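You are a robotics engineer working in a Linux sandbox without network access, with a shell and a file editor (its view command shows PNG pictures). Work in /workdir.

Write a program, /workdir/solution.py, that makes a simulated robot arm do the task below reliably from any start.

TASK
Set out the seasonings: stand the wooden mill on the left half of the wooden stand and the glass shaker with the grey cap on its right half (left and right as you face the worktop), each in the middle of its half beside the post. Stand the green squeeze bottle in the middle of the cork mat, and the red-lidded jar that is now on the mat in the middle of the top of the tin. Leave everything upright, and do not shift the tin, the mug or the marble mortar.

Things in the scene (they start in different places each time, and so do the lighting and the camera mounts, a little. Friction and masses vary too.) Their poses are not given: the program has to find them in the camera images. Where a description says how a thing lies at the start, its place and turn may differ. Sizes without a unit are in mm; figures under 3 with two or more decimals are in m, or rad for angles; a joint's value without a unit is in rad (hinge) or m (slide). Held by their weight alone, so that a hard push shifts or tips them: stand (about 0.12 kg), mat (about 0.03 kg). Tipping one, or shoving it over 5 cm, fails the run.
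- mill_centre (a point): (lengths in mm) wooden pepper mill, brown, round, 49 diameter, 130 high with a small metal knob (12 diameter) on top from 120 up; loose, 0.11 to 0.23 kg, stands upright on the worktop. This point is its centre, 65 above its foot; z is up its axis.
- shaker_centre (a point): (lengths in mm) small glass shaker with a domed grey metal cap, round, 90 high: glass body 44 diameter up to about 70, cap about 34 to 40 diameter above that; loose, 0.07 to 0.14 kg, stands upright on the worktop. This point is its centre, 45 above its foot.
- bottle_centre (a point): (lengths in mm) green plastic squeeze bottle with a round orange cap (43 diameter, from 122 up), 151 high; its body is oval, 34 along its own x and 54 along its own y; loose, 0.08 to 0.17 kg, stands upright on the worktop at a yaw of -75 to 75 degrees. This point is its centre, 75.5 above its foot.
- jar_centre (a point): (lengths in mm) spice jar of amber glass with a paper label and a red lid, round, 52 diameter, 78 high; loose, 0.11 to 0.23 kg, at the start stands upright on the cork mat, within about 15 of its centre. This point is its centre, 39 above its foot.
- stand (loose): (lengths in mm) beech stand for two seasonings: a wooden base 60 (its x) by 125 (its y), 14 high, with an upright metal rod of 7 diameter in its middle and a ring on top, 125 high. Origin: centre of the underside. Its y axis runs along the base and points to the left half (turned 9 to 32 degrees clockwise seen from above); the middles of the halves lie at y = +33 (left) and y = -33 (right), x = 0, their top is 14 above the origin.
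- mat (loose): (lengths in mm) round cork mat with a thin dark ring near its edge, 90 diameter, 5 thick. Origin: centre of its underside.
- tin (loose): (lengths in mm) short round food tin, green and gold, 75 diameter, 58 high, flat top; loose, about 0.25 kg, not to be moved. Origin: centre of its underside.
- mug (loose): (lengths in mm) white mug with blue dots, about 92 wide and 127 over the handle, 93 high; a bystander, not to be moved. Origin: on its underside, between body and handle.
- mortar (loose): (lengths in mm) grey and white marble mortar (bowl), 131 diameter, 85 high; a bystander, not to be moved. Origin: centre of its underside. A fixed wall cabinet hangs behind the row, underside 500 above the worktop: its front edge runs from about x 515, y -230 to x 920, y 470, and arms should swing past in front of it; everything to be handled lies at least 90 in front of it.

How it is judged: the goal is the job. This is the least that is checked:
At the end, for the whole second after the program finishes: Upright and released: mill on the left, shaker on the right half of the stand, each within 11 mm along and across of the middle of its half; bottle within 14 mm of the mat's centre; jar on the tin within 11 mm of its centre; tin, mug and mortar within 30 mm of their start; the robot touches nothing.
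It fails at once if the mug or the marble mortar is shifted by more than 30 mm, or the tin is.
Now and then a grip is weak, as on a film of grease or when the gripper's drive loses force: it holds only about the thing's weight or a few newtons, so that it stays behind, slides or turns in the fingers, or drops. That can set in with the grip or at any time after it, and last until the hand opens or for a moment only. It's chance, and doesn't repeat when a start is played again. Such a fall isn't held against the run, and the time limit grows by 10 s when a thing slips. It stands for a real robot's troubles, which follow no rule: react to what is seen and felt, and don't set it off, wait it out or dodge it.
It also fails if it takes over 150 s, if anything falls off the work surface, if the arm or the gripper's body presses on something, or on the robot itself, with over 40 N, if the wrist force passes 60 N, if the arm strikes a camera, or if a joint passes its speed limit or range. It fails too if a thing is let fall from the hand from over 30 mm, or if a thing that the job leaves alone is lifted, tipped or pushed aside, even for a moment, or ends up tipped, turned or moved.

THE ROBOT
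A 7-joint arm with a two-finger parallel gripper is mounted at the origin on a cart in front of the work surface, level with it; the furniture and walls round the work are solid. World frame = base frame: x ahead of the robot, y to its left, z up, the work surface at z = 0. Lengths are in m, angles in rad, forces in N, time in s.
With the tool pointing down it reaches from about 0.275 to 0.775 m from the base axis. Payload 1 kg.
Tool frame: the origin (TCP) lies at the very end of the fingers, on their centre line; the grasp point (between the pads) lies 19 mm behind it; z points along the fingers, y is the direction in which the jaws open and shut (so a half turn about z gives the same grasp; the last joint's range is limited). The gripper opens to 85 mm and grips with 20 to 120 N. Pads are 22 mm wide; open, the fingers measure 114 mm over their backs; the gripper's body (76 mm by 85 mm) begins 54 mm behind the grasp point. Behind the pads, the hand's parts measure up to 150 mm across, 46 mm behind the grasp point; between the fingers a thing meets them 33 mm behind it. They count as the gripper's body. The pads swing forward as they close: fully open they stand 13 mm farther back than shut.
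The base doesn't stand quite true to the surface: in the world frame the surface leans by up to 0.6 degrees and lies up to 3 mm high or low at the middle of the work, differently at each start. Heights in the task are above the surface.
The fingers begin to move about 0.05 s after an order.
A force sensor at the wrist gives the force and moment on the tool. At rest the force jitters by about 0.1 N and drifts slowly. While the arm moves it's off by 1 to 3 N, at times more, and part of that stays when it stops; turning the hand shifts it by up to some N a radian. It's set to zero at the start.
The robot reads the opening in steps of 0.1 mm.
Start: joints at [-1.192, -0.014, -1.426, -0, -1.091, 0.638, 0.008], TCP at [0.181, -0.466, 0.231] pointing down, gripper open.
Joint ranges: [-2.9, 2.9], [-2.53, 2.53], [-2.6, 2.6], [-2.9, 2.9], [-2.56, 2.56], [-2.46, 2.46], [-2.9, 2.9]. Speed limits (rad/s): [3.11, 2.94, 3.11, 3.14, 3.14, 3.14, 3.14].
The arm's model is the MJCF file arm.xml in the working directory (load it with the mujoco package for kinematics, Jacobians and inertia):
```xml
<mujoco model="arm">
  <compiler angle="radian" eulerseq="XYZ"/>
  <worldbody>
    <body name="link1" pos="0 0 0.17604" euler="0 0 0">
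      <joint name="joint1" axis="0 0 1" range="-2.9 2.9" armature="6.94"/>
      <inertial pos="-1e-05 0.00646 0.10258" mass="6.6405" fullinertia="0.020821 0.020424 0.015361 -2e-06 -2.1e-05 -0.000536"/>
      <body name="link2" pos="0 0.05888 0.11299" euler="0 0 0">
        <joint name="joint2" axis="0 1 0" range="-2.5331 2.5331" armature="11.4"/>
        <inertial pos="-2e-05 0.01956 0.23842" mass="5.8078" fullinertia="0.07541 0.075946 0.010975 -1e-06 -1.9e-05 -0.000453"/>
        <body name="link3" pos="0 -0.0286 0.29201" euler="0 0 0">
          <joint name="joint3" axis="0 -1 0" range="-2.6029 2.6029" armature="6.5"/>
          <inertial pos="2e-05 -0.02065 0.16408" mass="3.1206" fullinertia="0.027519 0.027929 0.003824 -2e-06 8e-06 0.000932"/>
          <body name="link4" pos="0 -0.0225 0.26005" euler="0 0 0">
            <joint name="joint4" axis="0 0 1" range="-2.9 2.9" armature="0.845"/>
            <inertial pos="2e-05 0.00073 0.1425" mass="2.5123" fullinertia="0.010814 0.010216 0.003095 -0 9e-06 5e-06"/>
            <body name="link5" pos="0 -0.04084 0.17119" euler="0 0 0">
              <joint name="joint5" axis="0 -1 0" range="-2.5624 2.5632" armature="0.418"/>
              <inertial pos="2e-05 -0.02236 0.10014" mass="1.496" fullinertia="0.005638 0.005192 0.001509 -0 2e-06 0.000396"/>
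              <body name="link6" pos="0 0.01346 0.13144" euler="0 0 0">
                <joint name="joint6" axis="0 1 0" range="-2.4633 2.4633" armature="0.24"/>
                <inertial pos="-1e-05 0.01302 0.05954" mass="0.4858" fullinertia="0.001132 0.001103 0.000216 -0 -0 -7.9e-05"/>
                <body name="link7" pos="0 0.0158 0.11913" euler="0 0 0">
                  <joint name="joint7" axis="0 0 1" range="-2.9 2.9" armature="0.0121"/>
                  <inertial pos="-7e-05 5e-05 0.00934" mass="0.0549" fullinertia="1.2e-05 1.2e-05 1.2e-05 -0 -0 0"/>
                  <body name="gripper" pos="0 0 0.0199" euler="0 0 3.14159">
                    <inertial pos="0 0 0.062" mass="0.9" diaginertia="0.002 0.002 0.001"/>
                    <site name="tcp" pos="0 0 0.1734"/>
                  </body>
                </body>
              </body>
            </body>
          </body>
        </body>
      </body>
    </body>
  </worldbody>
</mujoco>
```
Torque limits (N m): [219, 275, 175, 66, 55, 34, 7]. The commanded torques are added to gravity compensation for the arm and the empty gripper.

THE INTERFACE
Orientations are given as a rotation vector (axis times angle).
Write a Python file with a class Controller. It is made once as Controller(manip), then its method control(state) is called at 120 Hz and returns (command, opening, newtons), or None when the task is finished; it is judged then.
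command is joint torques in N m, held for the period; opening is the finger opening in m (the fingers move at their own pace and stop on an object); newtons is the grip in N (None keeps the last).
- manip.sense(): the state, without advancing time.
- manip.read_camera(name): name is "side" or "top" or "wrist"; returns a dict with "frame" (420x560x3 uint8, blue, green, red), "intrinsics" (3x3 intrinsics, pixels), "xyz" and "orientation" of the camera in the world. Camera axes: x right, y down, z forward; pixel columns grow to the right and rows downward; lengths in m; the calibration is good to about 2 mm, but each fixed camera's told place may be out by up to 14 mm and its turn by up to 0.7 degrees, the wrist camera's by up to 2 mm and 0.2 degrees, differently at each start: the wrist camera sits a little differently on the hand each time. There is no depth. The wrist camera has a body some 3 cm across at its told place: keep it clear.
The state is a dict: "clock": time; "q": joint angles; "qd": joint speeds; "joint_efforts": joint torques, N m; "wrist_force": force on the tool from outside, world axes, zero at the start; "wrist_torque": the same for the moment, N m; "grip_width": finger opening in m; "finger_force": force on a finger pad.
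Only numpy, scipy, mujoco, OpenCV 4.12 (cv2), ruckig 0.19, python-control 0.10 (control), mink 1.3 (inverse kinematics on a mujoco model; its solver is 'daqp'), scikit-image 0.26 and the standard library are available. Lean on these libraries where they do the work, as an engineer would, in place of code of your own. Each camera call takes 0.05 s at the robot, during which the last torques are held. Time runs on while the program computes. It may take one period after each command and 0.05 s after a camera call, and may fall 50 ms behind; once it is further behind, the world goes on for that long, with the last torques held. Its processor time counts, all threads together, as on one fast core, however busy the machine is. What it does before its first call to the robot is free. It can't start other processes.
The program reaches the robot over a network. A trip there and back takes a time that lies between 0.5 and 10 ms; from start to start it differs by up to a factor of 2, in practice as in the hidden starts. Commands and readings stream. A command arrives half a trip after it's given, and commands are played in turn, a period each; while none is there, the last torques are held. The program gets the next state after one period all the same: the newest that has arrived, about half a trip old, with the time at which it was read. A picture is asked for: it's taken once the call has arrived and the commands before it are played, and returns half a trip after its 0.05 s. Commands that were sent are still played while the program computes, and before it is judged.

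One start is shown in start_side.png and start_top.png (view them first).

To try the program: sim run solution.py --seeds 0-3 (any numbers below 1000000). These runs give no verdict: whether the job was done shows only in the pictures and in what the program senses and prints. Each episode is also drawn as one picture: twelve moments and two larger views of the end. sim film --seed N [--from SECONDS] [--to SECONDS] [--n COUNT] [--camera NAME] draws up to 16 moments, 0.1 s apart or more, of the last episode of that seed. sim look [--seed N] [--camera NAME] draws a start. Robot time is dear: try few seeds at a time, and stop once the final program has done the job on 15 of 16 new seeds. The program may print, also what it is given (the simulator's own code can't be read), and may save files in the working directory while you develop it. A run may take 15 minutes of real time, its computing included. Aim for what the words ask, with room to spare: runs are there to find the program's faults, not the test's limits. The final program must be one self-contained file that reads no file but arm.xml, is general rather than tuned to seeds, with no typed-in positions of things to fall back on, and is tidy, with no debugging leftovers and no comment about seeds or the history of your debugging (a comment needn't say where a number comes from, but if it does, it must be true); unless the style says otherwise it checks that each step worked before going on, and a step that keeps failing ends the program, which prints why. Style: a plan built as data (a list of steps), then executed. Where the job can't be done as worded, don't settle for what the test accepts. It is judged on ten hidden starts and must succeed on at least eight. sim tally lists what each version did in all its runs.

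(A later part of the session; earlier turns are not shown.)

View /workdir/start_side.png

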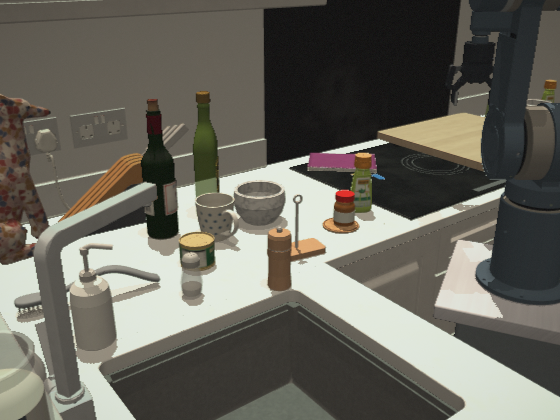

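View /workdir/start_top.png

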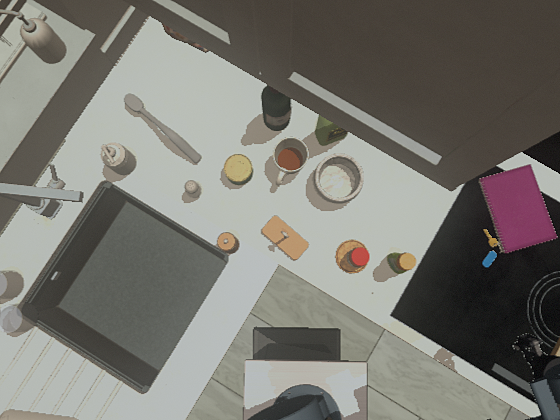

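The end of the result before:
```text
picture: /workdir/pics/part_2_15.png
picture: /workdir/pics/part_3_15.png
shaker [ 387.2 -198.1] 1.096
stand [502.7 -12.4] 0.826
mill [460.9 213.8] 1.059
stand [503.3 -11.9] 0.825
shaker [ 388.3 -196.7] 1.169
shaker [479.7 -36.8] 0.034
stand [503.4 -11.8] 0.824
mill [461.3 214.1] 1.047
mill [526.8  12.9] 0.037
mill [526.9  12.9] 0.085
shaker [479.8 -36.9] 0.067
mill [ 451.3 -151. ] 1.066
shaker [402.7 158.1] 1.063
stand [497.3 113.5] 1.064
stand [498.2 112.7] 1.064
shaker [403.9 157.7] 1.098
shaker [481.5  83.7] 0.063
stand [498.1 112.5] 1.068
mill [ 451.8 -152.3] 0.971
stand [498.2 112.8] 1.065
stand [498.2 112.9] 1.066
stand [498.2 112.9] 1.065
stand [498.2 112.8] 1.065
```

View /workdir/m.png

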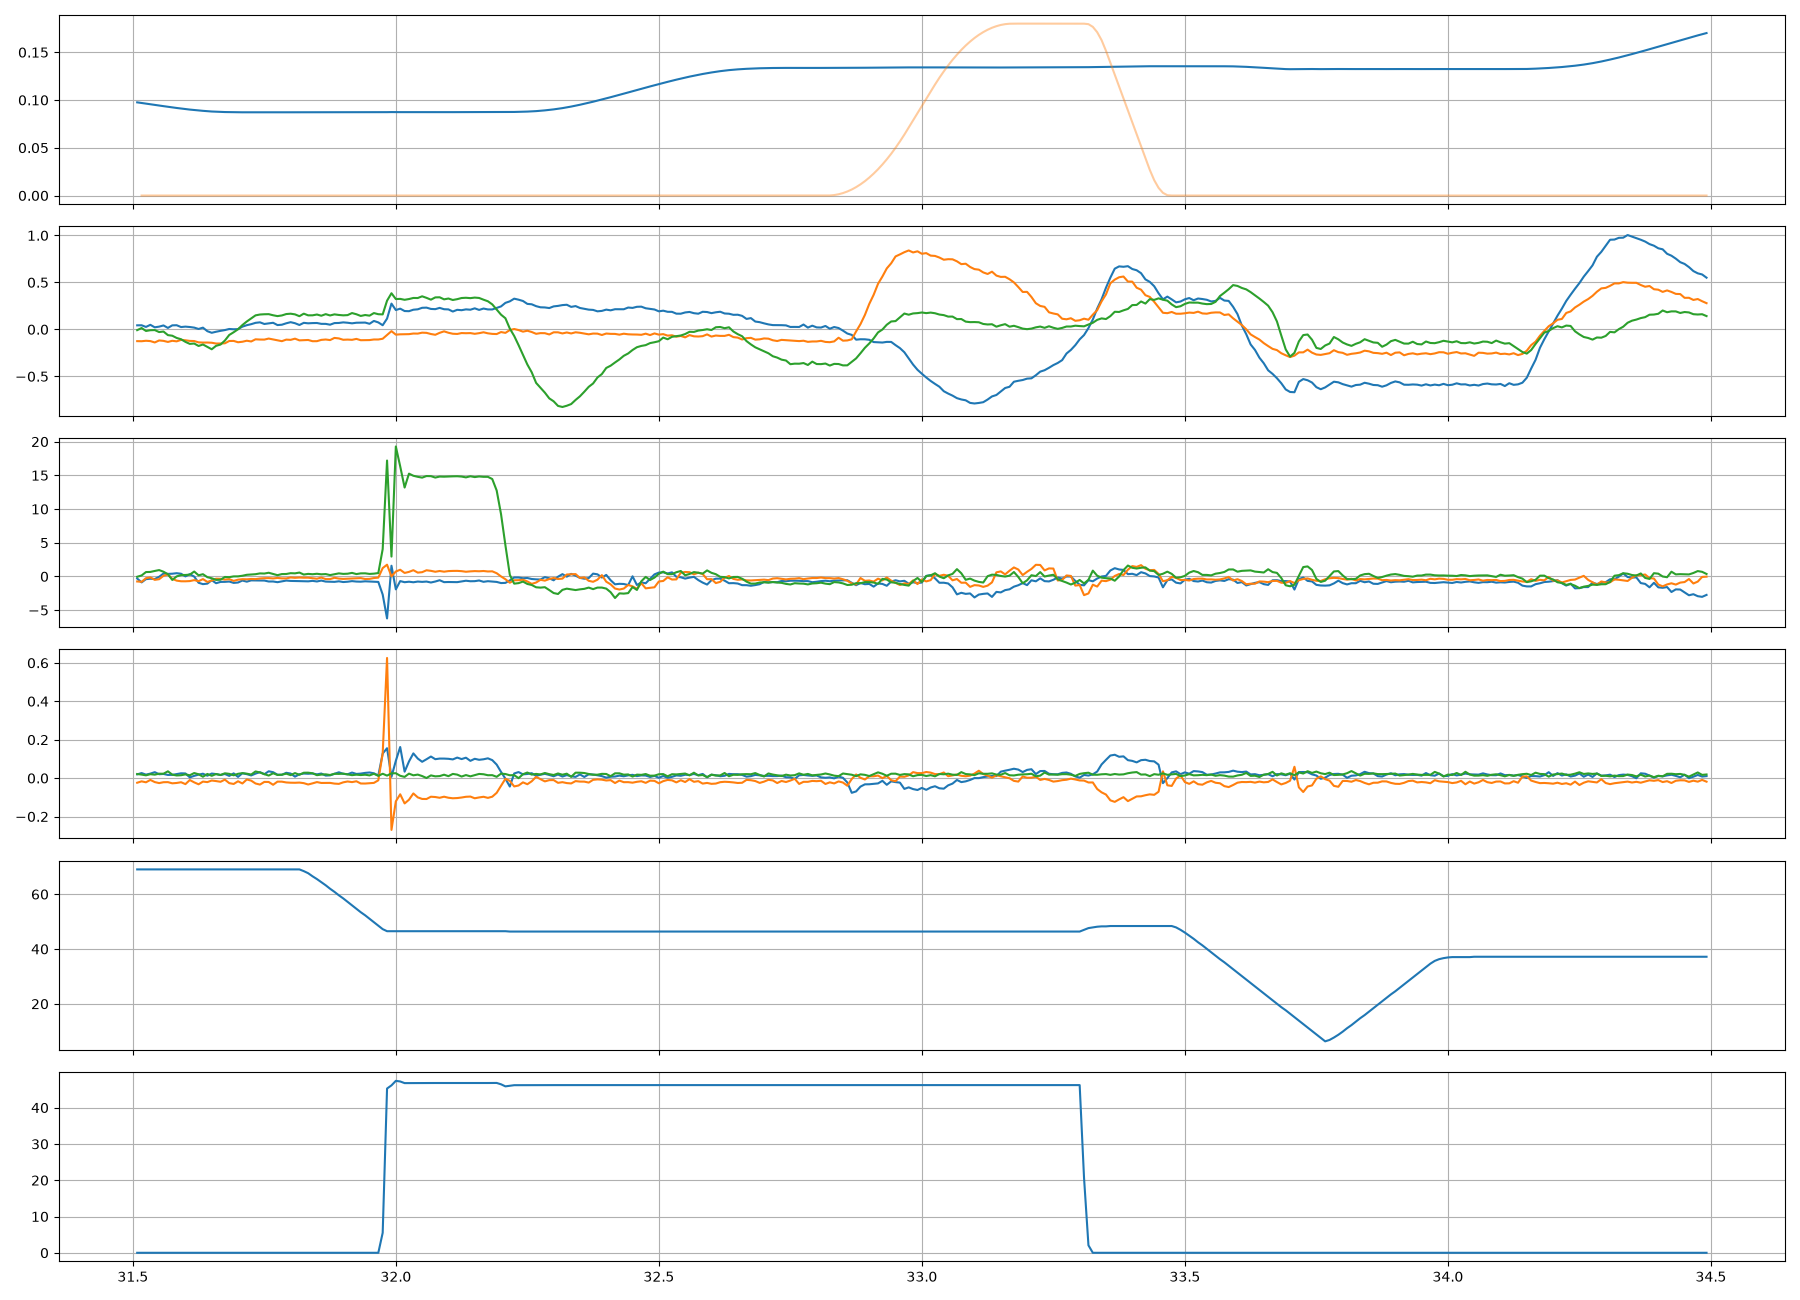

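```bash
cd /workdir; PYTHONPATH=dev python - <<'E'
from ed import *
rep('SEAT = {"shaker": HALF, "mill": 0.0365}\n','')
rep('SEAT.get(name, 0) * outward','HALF * outward')
rep('0.4, 0.25, 0.18, 0.03, 0.01','0.4, 0.25, 0.15, 0.03, 0.01')
between('    def lower(','    def set_down(','''    def lower(self, name, foot, speed):
        """Lower the held thing to a height, or until it stands (it may have slid in the fingers).
        Returns whether it stands. The force is noisy in motion, so a touch must last at rest."""
        arm = self.arm
        yield from arm.wait(0.08)
        unloaded = arm.state["wrist_force"][2]
        z = min(foot + SHAPES[name].grip_z, arm.pose()[2])
        while True:
            pushed = arm.push_guard(TOUCH_FORCE)
            stopped = yield from arm.move_z(z, speed, lambda: pushed() or self.grip_lost())
            self.check_grip(name)
            if not stopped:
                return False
            yield from arm.wait(0.05)
            if arm.state["wrist_force"][2] - unloaded > TOUCH_FORCE:
                return True

''')
save()
E
cat solution.py; python -m pyflakes solution.py
```

```text
"""Set out the seasonings: mill and shaker on the stand, bottle on the mat, jar on the tin.

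The top camera finds everything roughly; the wrist camera measures each thing from
straight above. A plan (a list of steps) is built from what was seen and then executed.
Steps are generators that yield once per control period.
"""
from dataclasses import dataclass, replace
from itertools import permutations

import cv2
import mink
import mujoco
import numpy as np
import ruckig
from scipy.interpolate import CubicSpline
from scipy.ndimage import gaussian_filter1d, map_coordinates, maximum_filter, maximum_filter1d
from scipy.optimize import minimize
from scipy.spatial.transform import Rotation
from skimage.graph import route_through_array

cv2.setNumThreads(1)

# ---------------------------------------------------------------- the scene

CABINET = np.array([[0.515, -0.230], [0.920, 0.470]])  # its front edge
ALONG = (CABINET[1] - CABINET[0]) / np.linalg.norm(CABINET[1] - CABINET[0])
FORWARD = np.array([-ALONG[1], ALONG[0]])
WORKTOP_DEPTH = 0.255  # a thing stands safely up to this far in front of the cabinet
REACH = (0.275, 0.775)
POST_HEIGHT, RING_RADIUS, HALF = 0.125, 0.0125, 0.033
HANDLE_REACH, HANDLE_HEIGHT = 0.081, 0.085  # the mug's handle, whichever way it points

BYSTANDERS = ("mortar", "mug")
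PLACES = {"jar": ("tin", 0), "bottle": ("mat", 0), "shaker": ("stand", -1), "mill": ("stand", 1)}
PRECEDENCE = [("jar", "bottle"), ("shaker", "mill")]

SQUARE_YAW = np.arctan2(-FORWARD[1], -FORWARD[0])  # wrist camera towards the cabinet
YAWS = SQUARE_YAW + np.radians(np.arange(-102, 103, 3))

PERIOD = 1 / 120
FULL_OPENING, PLAY, GRIP_FORCE = 0.085, 0.022, 45.0
CAMERA_OFFSET = 0.071  # from the tool's axis to the wrist camera
WRIST_HEIGHT, WRIST_RADIUS, WRIST_SIDE = 0.312, 0.032, 0.112  # joint 6's housing, from the finger tips
UNDER_CABINET = 0.14  # with the finger tips below this, that housing passes under the cabinet
HOVER = 0.185  # finger tips clear everything at this height
CARRY_HEIGHT = 0.047  # more than a thing can slide in the fingers
SKIM = 0.007  # height of the last sideways move
MARGIN = 0.008
FAST, BRISK, CARRY_SPEED, SLOW, CREEP = 0.4, 0.25, 0.15, 0.03, 0.01
TOUCH_FORCE = 3.5
LOST_WIDTH = 0.025  # narrower than anything is gripped
WIDE_SCORE, CLOSE_SCORE = 0.25, 0.35
TOLERANCE = 0.006
ATTEMPTS = 5


@dataclass(frozen=True)
class Shape:
    height: float
    radius: float  # of the circle round its footprint
    face_z: float  # height of the outline that is seen from above
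    face: tuple  # that outline: half length, half width, corner radius
    colours: tuple  # (colour, inner radius, outer radius, share expected there)
    grip_width: float = 0.0
    grip_z: float = 0.0  # height of the finger tips above its foot


@dataclass(frozen=True)
class Pose:
    xy: np.ndarray
    yaw: float = 0.0  # heading of the long axis
    base: float = 0.0  # height of what it stands on


def circle(radius):
    return radius, radius, radius


SHAPES = {
    "jar": Shape(0.078, 0.026, 0.078, circle(0.0225), (("red", 0, 0.018, 0.9),), 0.050, 0.038),
    "mat": Shape(0.005, 0.045, 0.005, circle(0.045), (("wood", 0.030, 0.042, 0.7),)),
    "tin": Shape(0.058, 0.0375, 0.058, circle(0.0375), (("gold", 0, 0.032, 0.9),)),
    "stand": Shape(0.014, 0.066, 0.014, (0.0625, 0.030, 0.008), (("wood", 0, 0.027, 0.6),)),
    "mortar": Shape(0.085, 0.066, 0.085, circle(0.0645), (("grey", 0, 0.060, 0.9),)),
    "mug": Shape(0.093, 0.046, 0.093, circle(0.045), (("grey", 0.040, 0.046, 0.7),)),
    "mill": Shape(0.130, 0.0245, 0.120, circle(0.0216),
                  (("wood", 0.010, 0.018, 0.8), ("dull", 0, 0.005, 0.6)), 0.047, 0.087),
    "bottle": Shape(0.151, 0.027, 0.151, circle(0.0203),
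                    (("orange", 0, 0.017, 0.9), ("dull", 0, 0.005, 0.0)), 0.043, 0.113),
    "shaker": Shape(0.090, 0.022, 0.075, circle(0.0185), (("grey", 0, 0.016, 0.9),), 0.035, 0.048),
}


def turn(angle):
    return np.c_[unit(angle), unit(angle + np.pi / 2)]


def unit(angle):
    return np.stack([np.cos(angle), np.sin(angle)], -1)


def heading(vector):
    return np.arctan2(vector[1], vector[0])


def depth(xy):
    """Distance in front of the cabinet's edge."""
    return (xy - CABINET[0]) @ FORWARD


def ramp(x, zero, one):
    return np.clip((x - zero) / (one - zero), 0, 1)


def grid(centre, half, step):
    """Points of a rectangle on the worktop; x grows with the row, y with the column."""
    nx, ny = np.round(np.broadcast_to(half, 2) / step).astype(int)
    return centre + step * np.moveaxis(np.mgrid[-nx:nx + 1, -ny:ny + 1], 0, -1)


# ---------------------------------------------------------------- vision


def outline(face, yaw, count=96):
    """Points and outward normals of a rounded rectangle (or circle) about the origin."""
    length, width, corner = face
    if length == corner:
        normals = unit(np.linspace(0, 2 * np.pi, count, endpoint=False))
        return corner * normals, normals
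    points, normals = [], []
    for axis, (offset, span) in enumerate([(length, width), (width, length)]):
        along = np.linspace(corner - span, span - corner, count // 4)
        for sign in (-1, 1):
            normal = sign * unit(yaw + axis * np.pi / 2)
            points.append(offset * normal + np.outer(along, [-normal[1], normal[0]]))
            normals.append(np.tile(normal, (len(along), 1)))
    return np.vstack(points), np.vstack(normals)


def doubled(normals):
    """A direction as (cos, sin) of twice its angle, which makes its sign irrelevant."""
    return normals[:, 0] ** 2 - normals[:, 1] ** 2, 2 * normals[:, 0] * normals[:, 1]


class View:
    """A camera picture, white-balanced on the worktop."""

    def __init__(self, shot, shift=(0, 0)):
        self.xyz = shot["xyz"] + np.r_[shift, 0]
        self.projection = shot["intrinsics"] @ Rotation.from_rotvec(shot["orientation"]).as_matrix().T
        sample = shot["frame"][::6, ::6].reshape(-1, 3).astype(np.float32)
        level = sample.min(1)
        white = np.median(sample[level >= np.percentile(level, 80)], 0)
        self.image = shot["frame"].astype(np.float32) / np.maximum(white, 1)

    def plan(self, points, z):
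        """The picture as it falls on a grid of points at height z."""
        matrix = self.projection
        pixels = (points - self.xyz[:2]) @ matrix[:, :2].T + (z - self.xyz[2]) * matrix[:, 2]
        pixels = (pixels[..., :2] / pixels[..., 2:]).astype(np.float32)
        return cv2.remap(self.image, pixels, None, cv2.INTER_LINEAR, borderMode=cv2.BORDER_REPLICATE)


def edge_field(image, soft):
    """Edge direction (doubled angle) of a plan view; strong edges count as 1."""
    image = cv2.GaussianBlur(np.log(image + 0.15), (0, 0), 0.8)
    gx = cv2.Sobel(image, cv2.CV_32F, 0, 1, scale=1 / 8)
    gy = cv2.Sobel(image, cv2.CV_32F, 1, 0, scale=1 / 8)
    xx, yy, xy = (cv2.transform(g, np.ones((1, 3))) for g in (gx * gx, gy * gy, gx * gy))
    strength = xx + yy + soft ** 2
    return (xx - yy) / strength, 2 * xy / strength


def colour_share(image, colour):
    """How far each pixel has the named colour, from 0 to 1, in light or in shadow."""
    hue, saturation, _ = cv2.split(cv2.cvtColor(image, cv2.COLOR_BGR2HSV))
    if colour == "grey":
        return ramp(saturation, 0.48, 0.32)
    if colour == "dull":
        return ramp(cv2.dilate(saturation, np.ones((9, 9))) - saturation, 0.1, 0.22)
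    low, high = {"red": (-20, 9), "wood": (12, 48), "orange": (16, 56), "gold": (34, 75)}[colour]
    hue = (hue + 60) % 360 - 60
    return ramp(saturation, 0.14, 0.24) * ramp(hue, low - 6, low) * ramp(hue, high + 6, high)


def correlate(field, offsets, weights, step):
    """At each grid point, the mean of weights * field over the given offsets."""
    cells = np.round(offsets / step).astype(int)
    size = np.abs(cells).max()
    kernel = np.zeros((2 * size + 1, 2 * size + 1), np.float32)
    np.add.at(kernel, tuple((cells + size).T), weights / len(cells))
    return cv2.filter2D(field, -1, kernel, borderType=cv2.BORDER_CONSTANT)


def match(view, shape, points, base, yaws):
    """Score from 0 to 1, and best yaw, for a shape standing at height base on each grid point."""
    step = points[1, 0, 0] - points[0, 0, 0]
    image = view.plan(points, base + shape.face_z)
    field = edge_field(image, 0.04)
    scores = []
    for yaw in yaws:
        offsets, normals = outline(shape.face, yaw, 200)
        scores.append(sum(correlate(f, offsets, w, step) for f, w in zip(field, doubled(normals))))
    score = np.max(scores, 0).clip(0)
    for colour, inner, outer, expected in shape.colours:
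        offsets = grid(0, outer, step).reshape(-1, 2)
        radii = np.linalg.norm(offsets, axis=1)
        share = correlate(colour_share(image, colour), offsets[(radii >= inner) & (radii <= outer)], 1, step)
        score *= ramp(share, 0, expected) if expected else ramp(share, 0.6, 0.1)
    return score, np.asarray(yaws)[np.argmax(scores, 0)]


def peaks(score, count):
    """Grid indices of the highest local maxima, the best first."""
    found = np.argwhere((score == maximum_filter(score, 15)) & (score > 0))
    return [tuple(i) for i in found[np.argsort(-score[tuple(found.T)])[:count]]]


def refine(view, shape, pose):
    """Slide, turn and scale the outline onto the edges, to a fraction of a pixel."""
    step = 0.0005
    points = grid(pose.xy, shape.radius + 0.008, step)
    field = edge_field(view.plan(points, pose.base + shape.face_z), 0.06)
    field = [cv2.GaussianBlur(f, (0, 0), 1.0) for f in field]

    def misfit(x):
        offsets, normals = outline(shape.face, pose.yaw + x[3] / shape.radius)
        cells = (pose.xy + x[:2] + offsets * (1 + x[2] / shape.radius) - points[0, 0]).T / step
        return -sum(np.mean(map_coordinates(f, cells, order=1) * w) for f, w in zip(field, doubled(normals)))

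    simplex = np.vstack([np.zeros(4), 0.0008 * np.eye(4)])
    x = minimize(misfit, simplex[0], method="Nelder-Mead",
                 options=dict(initial_simplex=simplex, xatol=5e-5, maxfev=150)).x
    return replace(pose, xy=pose.xy + x[:2], yaw=pose.yaw + x[3] / shape.radius)


def count_holes(view, pose):
    """Number of dark dots in the middle of the shaker's cap, which tell it from a shadow."""
    points = grid(pose.xy, 0.016, 0.0004)
    grey = view.plan(points, pose.base + SHAPES["shaker"].height).mean(2)
    grey = cv2.GaussianBlur(np.log(grey + 0.05), (0, 0), 1.5)
    dots = cv2.morphologyEx(grey, cv2.MORPH_BLACKHAT, cv2.getStructuringElement(cv2.MORPH_ELLIPSE, (11, 11)))
    middle = np.linalg.norm(points - pose.xy, axis=-1) < 0.012
    return np.count_nonzero((dots == maximum_filter(dots, 9)) & (dots > 0.07) & middle)


def measure(view, name, guess, spread, others=()):
    """Pose of an upright thing within spread of the guess in a close view, or None.
    others are the centres of things that mustn't be mistaken for it."""
    shape = SHAPES[name]
    points = grid(guess.xy, shape.radius + spread, 0.001)
    yaws = guess.yaw + np.radians(np.arange(-10, 11, 2) if name == "stand" else [0])
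    score, yaw = match(view, shape, points, guess.base, yaws)
    distance = np.linalg.norm(points - guess.xy, axis=-1)
    score *= (distance < spread) * (1 - distance / 0.25)
    for xy in others:
        score *= np.linalg.norm(points - xy, axis=-1) > 0.04
    for index in peaks(score, 3):
        if score[index] > CLOSE_SCORE:
            pose = refine(view, shape, Pose(points[index], yaw[index], guess.base))
            if name != "shaker" or count_holes(view, pose) >= 4:
                return pose
    return None


def candidates(view, name, others, count):
    """Likely poses of a thing on the worktop in a wide view, away from the others."""
    shape = SHAPES[name]
    points = grid(CABINET.mean(0) + 0.2 * FORWARD - 0.15 * ALONG, (0.3, 0.5), 0.002)
    near, far = (-0.09, 0.13) if name in BYSTANDERS else (0.0, 0.37)
    allowed = (depth(points) > near) & (depth(points) < far) & (np.linalg.norm(points, axis=-1) < REACH[1])
    for other, pose in others.items():
        apart = 0.8 * (shape.face[1] + SHAPES[other].face[1]) + 0.01
        allowed &= np.linalg.norm(points - pose.xy, axis=-1) > apart
    yaws = heading(ALONG) + np.radians(np.arange(-42, 43, 6) if name == "stand" else [0])
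    score, yaw = match(view, shape, points, 0.0, yaws)
    score *= allowed
    return [Pose(points[i], yaw[i]) for i in peaks(score, count) if score[i] > WIDE_SCORE]


# ---------------------------------------------------------------- geometry of the moves


def obstacles(scene, without):
    """The scene as upright cylinders: (centre, radius, top)."""
    found = []
    for name, pose in scene.items():
        shape = SHAPES[name]
        if name == "stand":
            found += [(pose.xy + y * unit(pose.yaw), 0.036, shape.height) for y in (-HALF, 0, HALF)]
            found.append((pose.xy, RING_RADIUS, POST_HEIGHT))
        elif name != without:
            found.append((pose.xy, shape.radius, pose.base + shape.height))
        if name == "mug":
            found.append((pose.xy, HANDLE_REACH, HANDLE_HEIGHT))
    return found


def support_height(scene, xy):
    """Height of whatever a thing at xy stands on."""
    for name in ("tin", "stand", "mat"):
        length, width, corner = SHAPES[name].face
        local = np.abs((xy - scene[name].xy) @ turn(scene[name].yaw))
        if np.linalg.norm((local - [length - corner, width - corner]).clip(0)) < corner:
            return SHAPES[name].height
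    return 0.0


def hand_boxes(opening):
    """The hand as boxes: (start above the finger tips, half width, half span along the jaws)."""
    return [(0.0, 0.012, opening / 2 + 0.015), (0.03, 0.016, opening / 2 + 0.028),
            (0.05, 0.020, 0.075), (0.07, 0.040, 0.075)]


def lean_needed(xy):
    """How far the raised hand must lean towards the base for the wrist to miss the cabinet."""
    angle = np.arctan2(xy[..., 1], xy[..., 0]) - SQUARE_YAW
    room = depth(xy) - WRIST_RADIUS * np.cos(angle) - WRIST_SIDE * np.sin(angle).clip(0)
    return ((0.02 - room) / (WRIST_HEIGHT * np.cos(angle).clip(0.5))).clip(0, 0.3)


def lean(pose):
    """The hand's lean at a pose: none while the wrist is below the cabinet."""
    return lean_needed(pose[:2]) * (1 - np.cos(np.pi * ramp(pose[2], UNDER_CABINET, 0.175))) / 2


def hand_rooms(scene, name, pose, yaws):
    """Room between the open hand round a thing and each obstacle (rows), at each yaw (columns)."""
    shape = SHAPES[name]
    centres, radii, tops = (np.array(column) for column in zip(*obstacles(scene, name)))
    x, y = (np.abs((centres - pose.xy) @ unit(yaws + angle).T) for angle in (0, np.pi / 2))
    rooms = np.full(x.shape, np.inf)
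    for start, width, span in hand_boxes(shape.grip_width + PLAY):
        room = np.hypot((x - width).clip(0), (y - span).clip(0)) - radii[:, None]
        room[tops + 0.006 < pose.base + shape.grip_z + start] = np.inf
        rooms = np.minimum(rooms, room)
    return rooms


def choose_yaw(scene, name, pose, preferred):
< truncated lines 341-470 >
...culate(request, profile)
        began, stopped = self.state["clock"], False
        while (elapsed := self.state["clock"] - began) < profile.duration:
            (s,), (v,), (a,) = profile.at_time(elapsed)
            self.reference = path(s), path(s, 1) * v, path(s, 2) * v * v + path(s, 1) * a
            if not stopped and stop and stop():
                request.current_position, request.current_velocity, request.current_acceleration = [s], [v], [a]
                request.control_interface = ruckig.ControlInterface.Velocity
                request.max_acceleration, request.max_jerk = [1.5], [40.0]
                timing.calculate(request, profile)
                began, stopped = self.state["clock"], True
            yield
        self.hold(path(profile.at_time(profile.duration)[0][0]))
        return stopped

    def move_z(self, z, speed, stop=None):
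        pose = self.pose()
        pose[2] = z
        return (yield from self.follow(pose, speed, stop))

    def wait(self, seconds):
        until = self.state["clock"] + seconds
        while self.state["clock"] < until:
            yield

    def fingers(self, opening):
        """Open or close, and wait until the fingers have come to rest."""
        self.opening = min(opening, FULL_OPENING)
        yield from self.wait(0.12)
        for _ in range(25):
            before = self.state["grip_width"]
            yield from self.wait(0.08)
            if abs(self.state["grip_width"] - before) < 0.0003:
                break

    def push_guard(self, newtons):
        """A stop condition: the smoothed wrist force has changed by more than this."""
        zero = np.array(self.state["wrist_force"])
        change = np.zeros(3)

        def pushed():
            change[:] += 0.4 * (self.state["wrist_force"] - zero - change)
            return np.linalg.norm(change) > newtons

        return pushed


# ---------------------------------------------------------------- the job


class StepFailed(Exception):
    """A step did not work; the message says why."""


@dataclass(frozen=True)
class Step:
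    action: str
    thing: str = ""


def goal(scene, name):
    """Where a thing belongs, and the point beside it at which it is lowered."""
    support, side = PLACES[name]
    pose = scene[support]
    outward = side * unit(pose.yaw)
    place = Pose(pose.xy + HALF * outward, base=SHAPES[support].height)
    return place, pose.xy + (RING_RADIUS + SHAPES[name].radius + MARGIN + 0.002) * outward


def build_plan(scene):
    """Put the things in place in the order with the safest carries, then go back over the earlier
    ones: "put" only looks at a thing that is still in its place."""
    def cost(order):
        after, total = dict(scene), 0
        for name in order:
            place, approach = goal(after, name)
            total += route(after, name, after[name].xy, approach)[1]
            after[name] = place
        return total

    orders = [o for o in permutations(PLACES) if all(o.index(a) < o.index(b) for a, b in PRECEDENCE)]
    order = min(orders, key=cost)
    return [Step("put", name) for name in order + order[-2::-1]]


class Controller:
    def __init__(self, manip):
        self.manip = manip
        self.arm = Arm()
        self.scene = {}
        self.camera_error = np.zeros(2)  # in the hand's frame: towards the camera, and to its left
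        self.home = None
        self.sagged = False
        self.program = self.run()

    def control(self, state):
        self.arm.update(state)
        try:
            next(self.program)
        except StopIteration:
            return None
        return self.arm.torques(), self.arm.opening, GRIP_FORCE

    def run(self):
        self.home = self.arm.pose()
        if (yield from self.execute([Step("survey", "worktop"), Step("calibrate", "tin")])) and (yield from self.execute(build_plan(self.scene))):
            self.say("all four things are in place")
        yield from self.withdraw()

    def execute(self, plan):
        for step in plan:
            for _ in range(ATTEMPTS):
                try:
                    yield from getattr(self, step.action)(step.thing)
                    break
                except StepFailed as failure:
                    reason = failure
                    self.say(f"{step.action} {step.thing}: {reason}")
                    yield from self.withdraw()
            else:
                self.say(f"giving up after {ATTEMPTS} attempts to {step.action} {step.thing}: {reason}")
                return False
        return True

    def say(self, text):
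        print(f"[{self.arm.state['clock']:5.1f} s] {text}")

    # -- looking

    def view_from(self, xy, yaw):
        """The wrist camera's picture with the hand hovering over xy."""
        yield from self.arm.follow(np.r_[xy, HOVER, yaw], FAST)
        yield from self.arm.wait(0.12)
        view = View(self.manip.read_camera("wrist"), -turn(yaw) @ self.camera_error)
        yield
        return view

    def look(self, name, guess, yaw, spread):
        """Measure a thing from straight above, where its height doesn't matter; None if it
        isn't seen. A second yaw gives a second chance, with the arm's shadow elsewhere."""
        others = [pose.xy for other, pose in self.scene.items() if other != name and {name, other} <= PLACES.keys()]
        for side in (yaw, yaw - np.copysign(0.9, yaw)):
            xy = guess.xy - CAMERA_OFFSET * unit(side)
            if name == "bottle" and guess.base > 0:  # from straight above, its cap blends into the cork
                across = unit(side + np.pi / 2)
                xy += np.copysign(0.06, across @ (FORWARD - 0.2 * ALONG)) * across
            view = yield from self.view_from(xy, side)
            pose = measure(view, name, guess, spread, others)
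            yield
            if pose:
                return pose
        return None

    def survey(self, _):
        """Find everything in the top view, and have a close look at each thing to be handled."""
        yield from self.arm.follow(self.home, FAST)
        view = View(self.manip.read_camera("top"))
        rough, options = {}, {}
        for name in ("jar", "tin", "stand", "mortar", "mug", "mill", "bottle", "shaker"):
            options[name] = candidates(view, name, rough, 4)
            if not options[name]:
                raise StepFailed(f"the top camera doesn't show the {name}")
            rough[name] = options[name][0]
            yield
        self.scene, shifts = {}, []
        for name in sorted(set(rough) - set(BYSTANDERS), key=lambda n: rough[n].xy @ ALONG):
            for option in options[name]:
                guess = replace(option, xy=option.xy + (np.median(shifts, 0) if shifts else 0),
                                base=SHAPES["mat"].height if name == "jar" else 0.0)
                pose = yield from self.look(name, guess, SQUARE_YAW, 0.045)
                if pose:
                    self.scene[name] = pose
                    shifts.append(pose.xy - option.xy)
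                    break
            else:
                raise StepFailed(f"the wrist camera doesn't show the {name}")
        for name in BYSTANDERS:
            self.scene[name] = replace(rough[name], xy=rough[name].xy + np.median(shifts, 0))
        self.scene["mat"] = Pose(self.scene["jar"].xy)  # measured once the jar is off it

    def calibrate(self, name):
        """Find the wrist camera's mounting error by seeing a thing at two yaws."""
        seen = []
        for yaw in (SQUARE_YAW, SQUARE_YAW + 1.5):
            pose = yield from self.locate(name, yaw)
            seen.append((pose, turn(self.arm.pose()[3])))
        (first, first_turn), (second, second_turn) = seen
        error = np.linalg.solve(second_turn - first_turn, second.xy - first.xy)
        if np.linalg.norm(error) > 0.006:
            raise StepFailed(f"the two views of the {name} disagree")
        self.camera_error += error
        self.scene[name] = first
        self.scene = {n: replace(pose, xy=pose.xy - first_turn @ error) for n, pose in self.scene.items()}

    def locate(self, name, yaw):
        """Measure a thing again, at or near where it was last known to be."""
        guess = self.scene[name]
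        for _ in range(3):
            pose = yield from self.look(name, guess, yaw, 0.07 if name in PLACES else 0.03)
            if pose is None:
                break
            if name in PLACES:
                pose = replace(pose, base=support_height(self.scene, pose.xy))
            if np.linalg.norm(pose.xy - guess.xy) < 0.02 and pose.base == guess.base:
                self.scene[name] = pose
                return pose
            guess = pose
        raise StepFailed(f"the {name} isn't seen standing where it should be")

    def inspect(self, name, preferred_yaw):
        """Locate a thing and bring the hand over it, turned for gripping. From there the camera
        sees it at a slant: the two views agree only if its top is at the upright height."""
        yaw = choose_yaw(self.scene, name, self.scene[name], preferred_yaw)
        pose = yield from self.locate(name, yaw)
        view = yield from self.view_from(pose.xy, choose_yaw(self.scene, name, pose, yaw))
        slanted = measure(view, name, pose, 0.015)
        if slanted is None or np.linalg.norm(slanted.xy - pose.xy) > 0.008:
            raise StepFailed(f"the {name} isn't standing upright")

    # -- handling

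    def withdraw(self):
        """Let go, if need be, and rise clear of everything."""
        if self.arm.opening == 0:
            yield from self.arm.fingers(self.arm.state["grip_width"] + PLAY)
        yield from self.arm.move_z(HOVER, BRISK)
        self.arm.opening = FULL_OPENING

    def grip_lost(self):
        return self.arm.state["grip_width"] < LOST_WIDTH

    def grip_weak(self):
        """Whether the fingers' force has sagged at any time since they closed."""
        self.sagged |= self.arm.state["finger_force"] < 0.7 * GRIP_FORCE
        return self.sagged

    def check_grip(self, name):
        if self.grip_lost():
            xy = self.arm.pose()[:2]
            self.scene[name] = Pose(xy, base=support_height(self.scene, xy))
            raise StepFailed(f"the {name} slipped out of the fingers")

    def grip(self, name):
        """Come down on the thing below the hand and close the fingers on it."""
        arm, shape, pose = self.arm, SHAPES[name], self.scene[name]
        arm.opening = shape.grip_width + PLAY
        yield from arm.move_z(pose.base + shape.height + 0.015, BRISK)
        if (yield from arm.move_z(pose.base + shape.grip_z, 0.08, arm.push_guard(8))):
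            raise StepFailed(f"the hand met something on its way down to the {name}")
        yield from arm.fingers(0)
        self.sagged = False
        if abs(arm.state["grip_width"] - shape.grip_width) > 0.01:
            raise StepFailed(f"the fingers closed to {arm.state['grip_width']:.3f} m, which isn't the {name}")

    def carry(self, name, end, yaw):
        """Lift the held thing and take it to above end. If the grip weakens, it is set down
        again: where it came from, or on the first free spot along the way."""
        arm, origin = self.arm, self.scene[name]
        path = route(self.scene, name, origin.xy, end)[0] + [0, 0, SHAPES[name].grip_z]
        yaws = np.linspace(arm.pose()[3], yaw, len(path))

        def free_ahead():
            here = np.linalg.norm(path[:, :2] - arm.pose()[:2], axis=1).argmin()
            return all(is_free_spot(self.scene, name, path[min(here + i, len(path) - 1), :2]) for i in (0, 4))

        if (yield from arm.move_z(path[0, 2], CARRY_SPEED, lambda: self.grip_lost() or self.grip_weak())):
            self.check_grip(name)
            spot = origin
        elif (yield from arm.follow(np.c_[path, yaws], CARRY_SPEED,
                                    lambda: self.grip_lost() or (self.grip_weak() and free_ahead()))):
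            self.check_grip(name)
            pose = arm.pose()
            spot = Pose(pose[:2])
            if hand_rooms(self.scene, name, spot, pose[3:]).min() < 0.012:
                yield from arm.follow(np.r_[pose[:3], choose_yaw(self.scene, name, spot, pose[3])], CARRY_SPEED)
        else:
            return
        yield from self.set_down(name, spot)
        raise StepFailed(f"the grip on the {name} went weak, so it was set down")

    def lower(self, name, foot, speed):
        """Lower the held thing to a height, or until it stands (it may have slid in the fingers).
        Returns whether it stands. The force is noisy in motion, so a touch must last at rest."""
        arm = self.arm
        yield from arm.wait(0.08)
        unloaded = arm.state["wrist_force"][2]
        z = min(foot + SHAPES[name].grip_z, arm.pose()[2])
        while True:
            pushed = arm.push_guard(TOUCH_FORCE)
            stopped = yield from arm.move_z(z, speed, lambda: pushed() or self.grip_lost())
            self.check_grip(name)
            if not stopped:
                return False
            yield from arm.wait(0.05)
            if arm.state["wrist_force"][2] - unloaded > TOUCH_FORCE:
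                return True

    def set_down(self, name, place):
        """Lower the held thing to just above its place, move it in, stand it there and let go."""
        arm = self.arm
        if (yield from self.lower(name, place.base + SKIM, SLOW)):
            yield from arm.move_z(arm.pose()[2] + 0.004, SLOW)
        yield from arm.follow(np.r_[place.xy, arm.pose()[2:]], SLOW)
        yield from self.lower(name, place.base - 0.008, CREEP)
        arm.hold(arm.state["q"])
        self.scene[name] = place
        yield from self.withdraw()

    def offset(self, name):
        """How far a thing is from its place."""
        return np.linalg.norm(self.scene[name].xy - goal(self.scene, name)[0].xy)

    def put(self, name):
        """Move a thing to its place, unless it is there, and see that it stands there."""
        scene, support = self.scene, PLACES[name][0]
        yaw = choose_yaw(scene, name, scene[name], SQUARE_YAW)
        yaw = choose_yaw(scene, name, goal(scene, name)[0], yaw)
        if np.linalg.norm(scene[name].xy - scene[support].xy) > SHAPES[support].radius + 0.01:
            yield from self.locate(support, yaw)  # not while the thing hides it
        place, approach = goal(scene, name)
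        yield from self.inspect(name, yaw)
        if self.offset(name) > TOLERANCE:
            yield from self.grip(name)
            if self.offset(name) < 0.025:
                yield from self.arm.move_z(place.base + SKIM + SHAPES[name].grip_z, SLOW)
            else:
                yield from self.carry(name, approach, yaw)
            yield from self.set_down(name, place)
            yield from self.inspect(name, yaw)
        result = f"the {name} stands {1000 * self.offset(name):.1f} mm from its place"
        if self.offset(name) > TOLERANCE:
            raise StepFailed(result)
        self.say(result)
```

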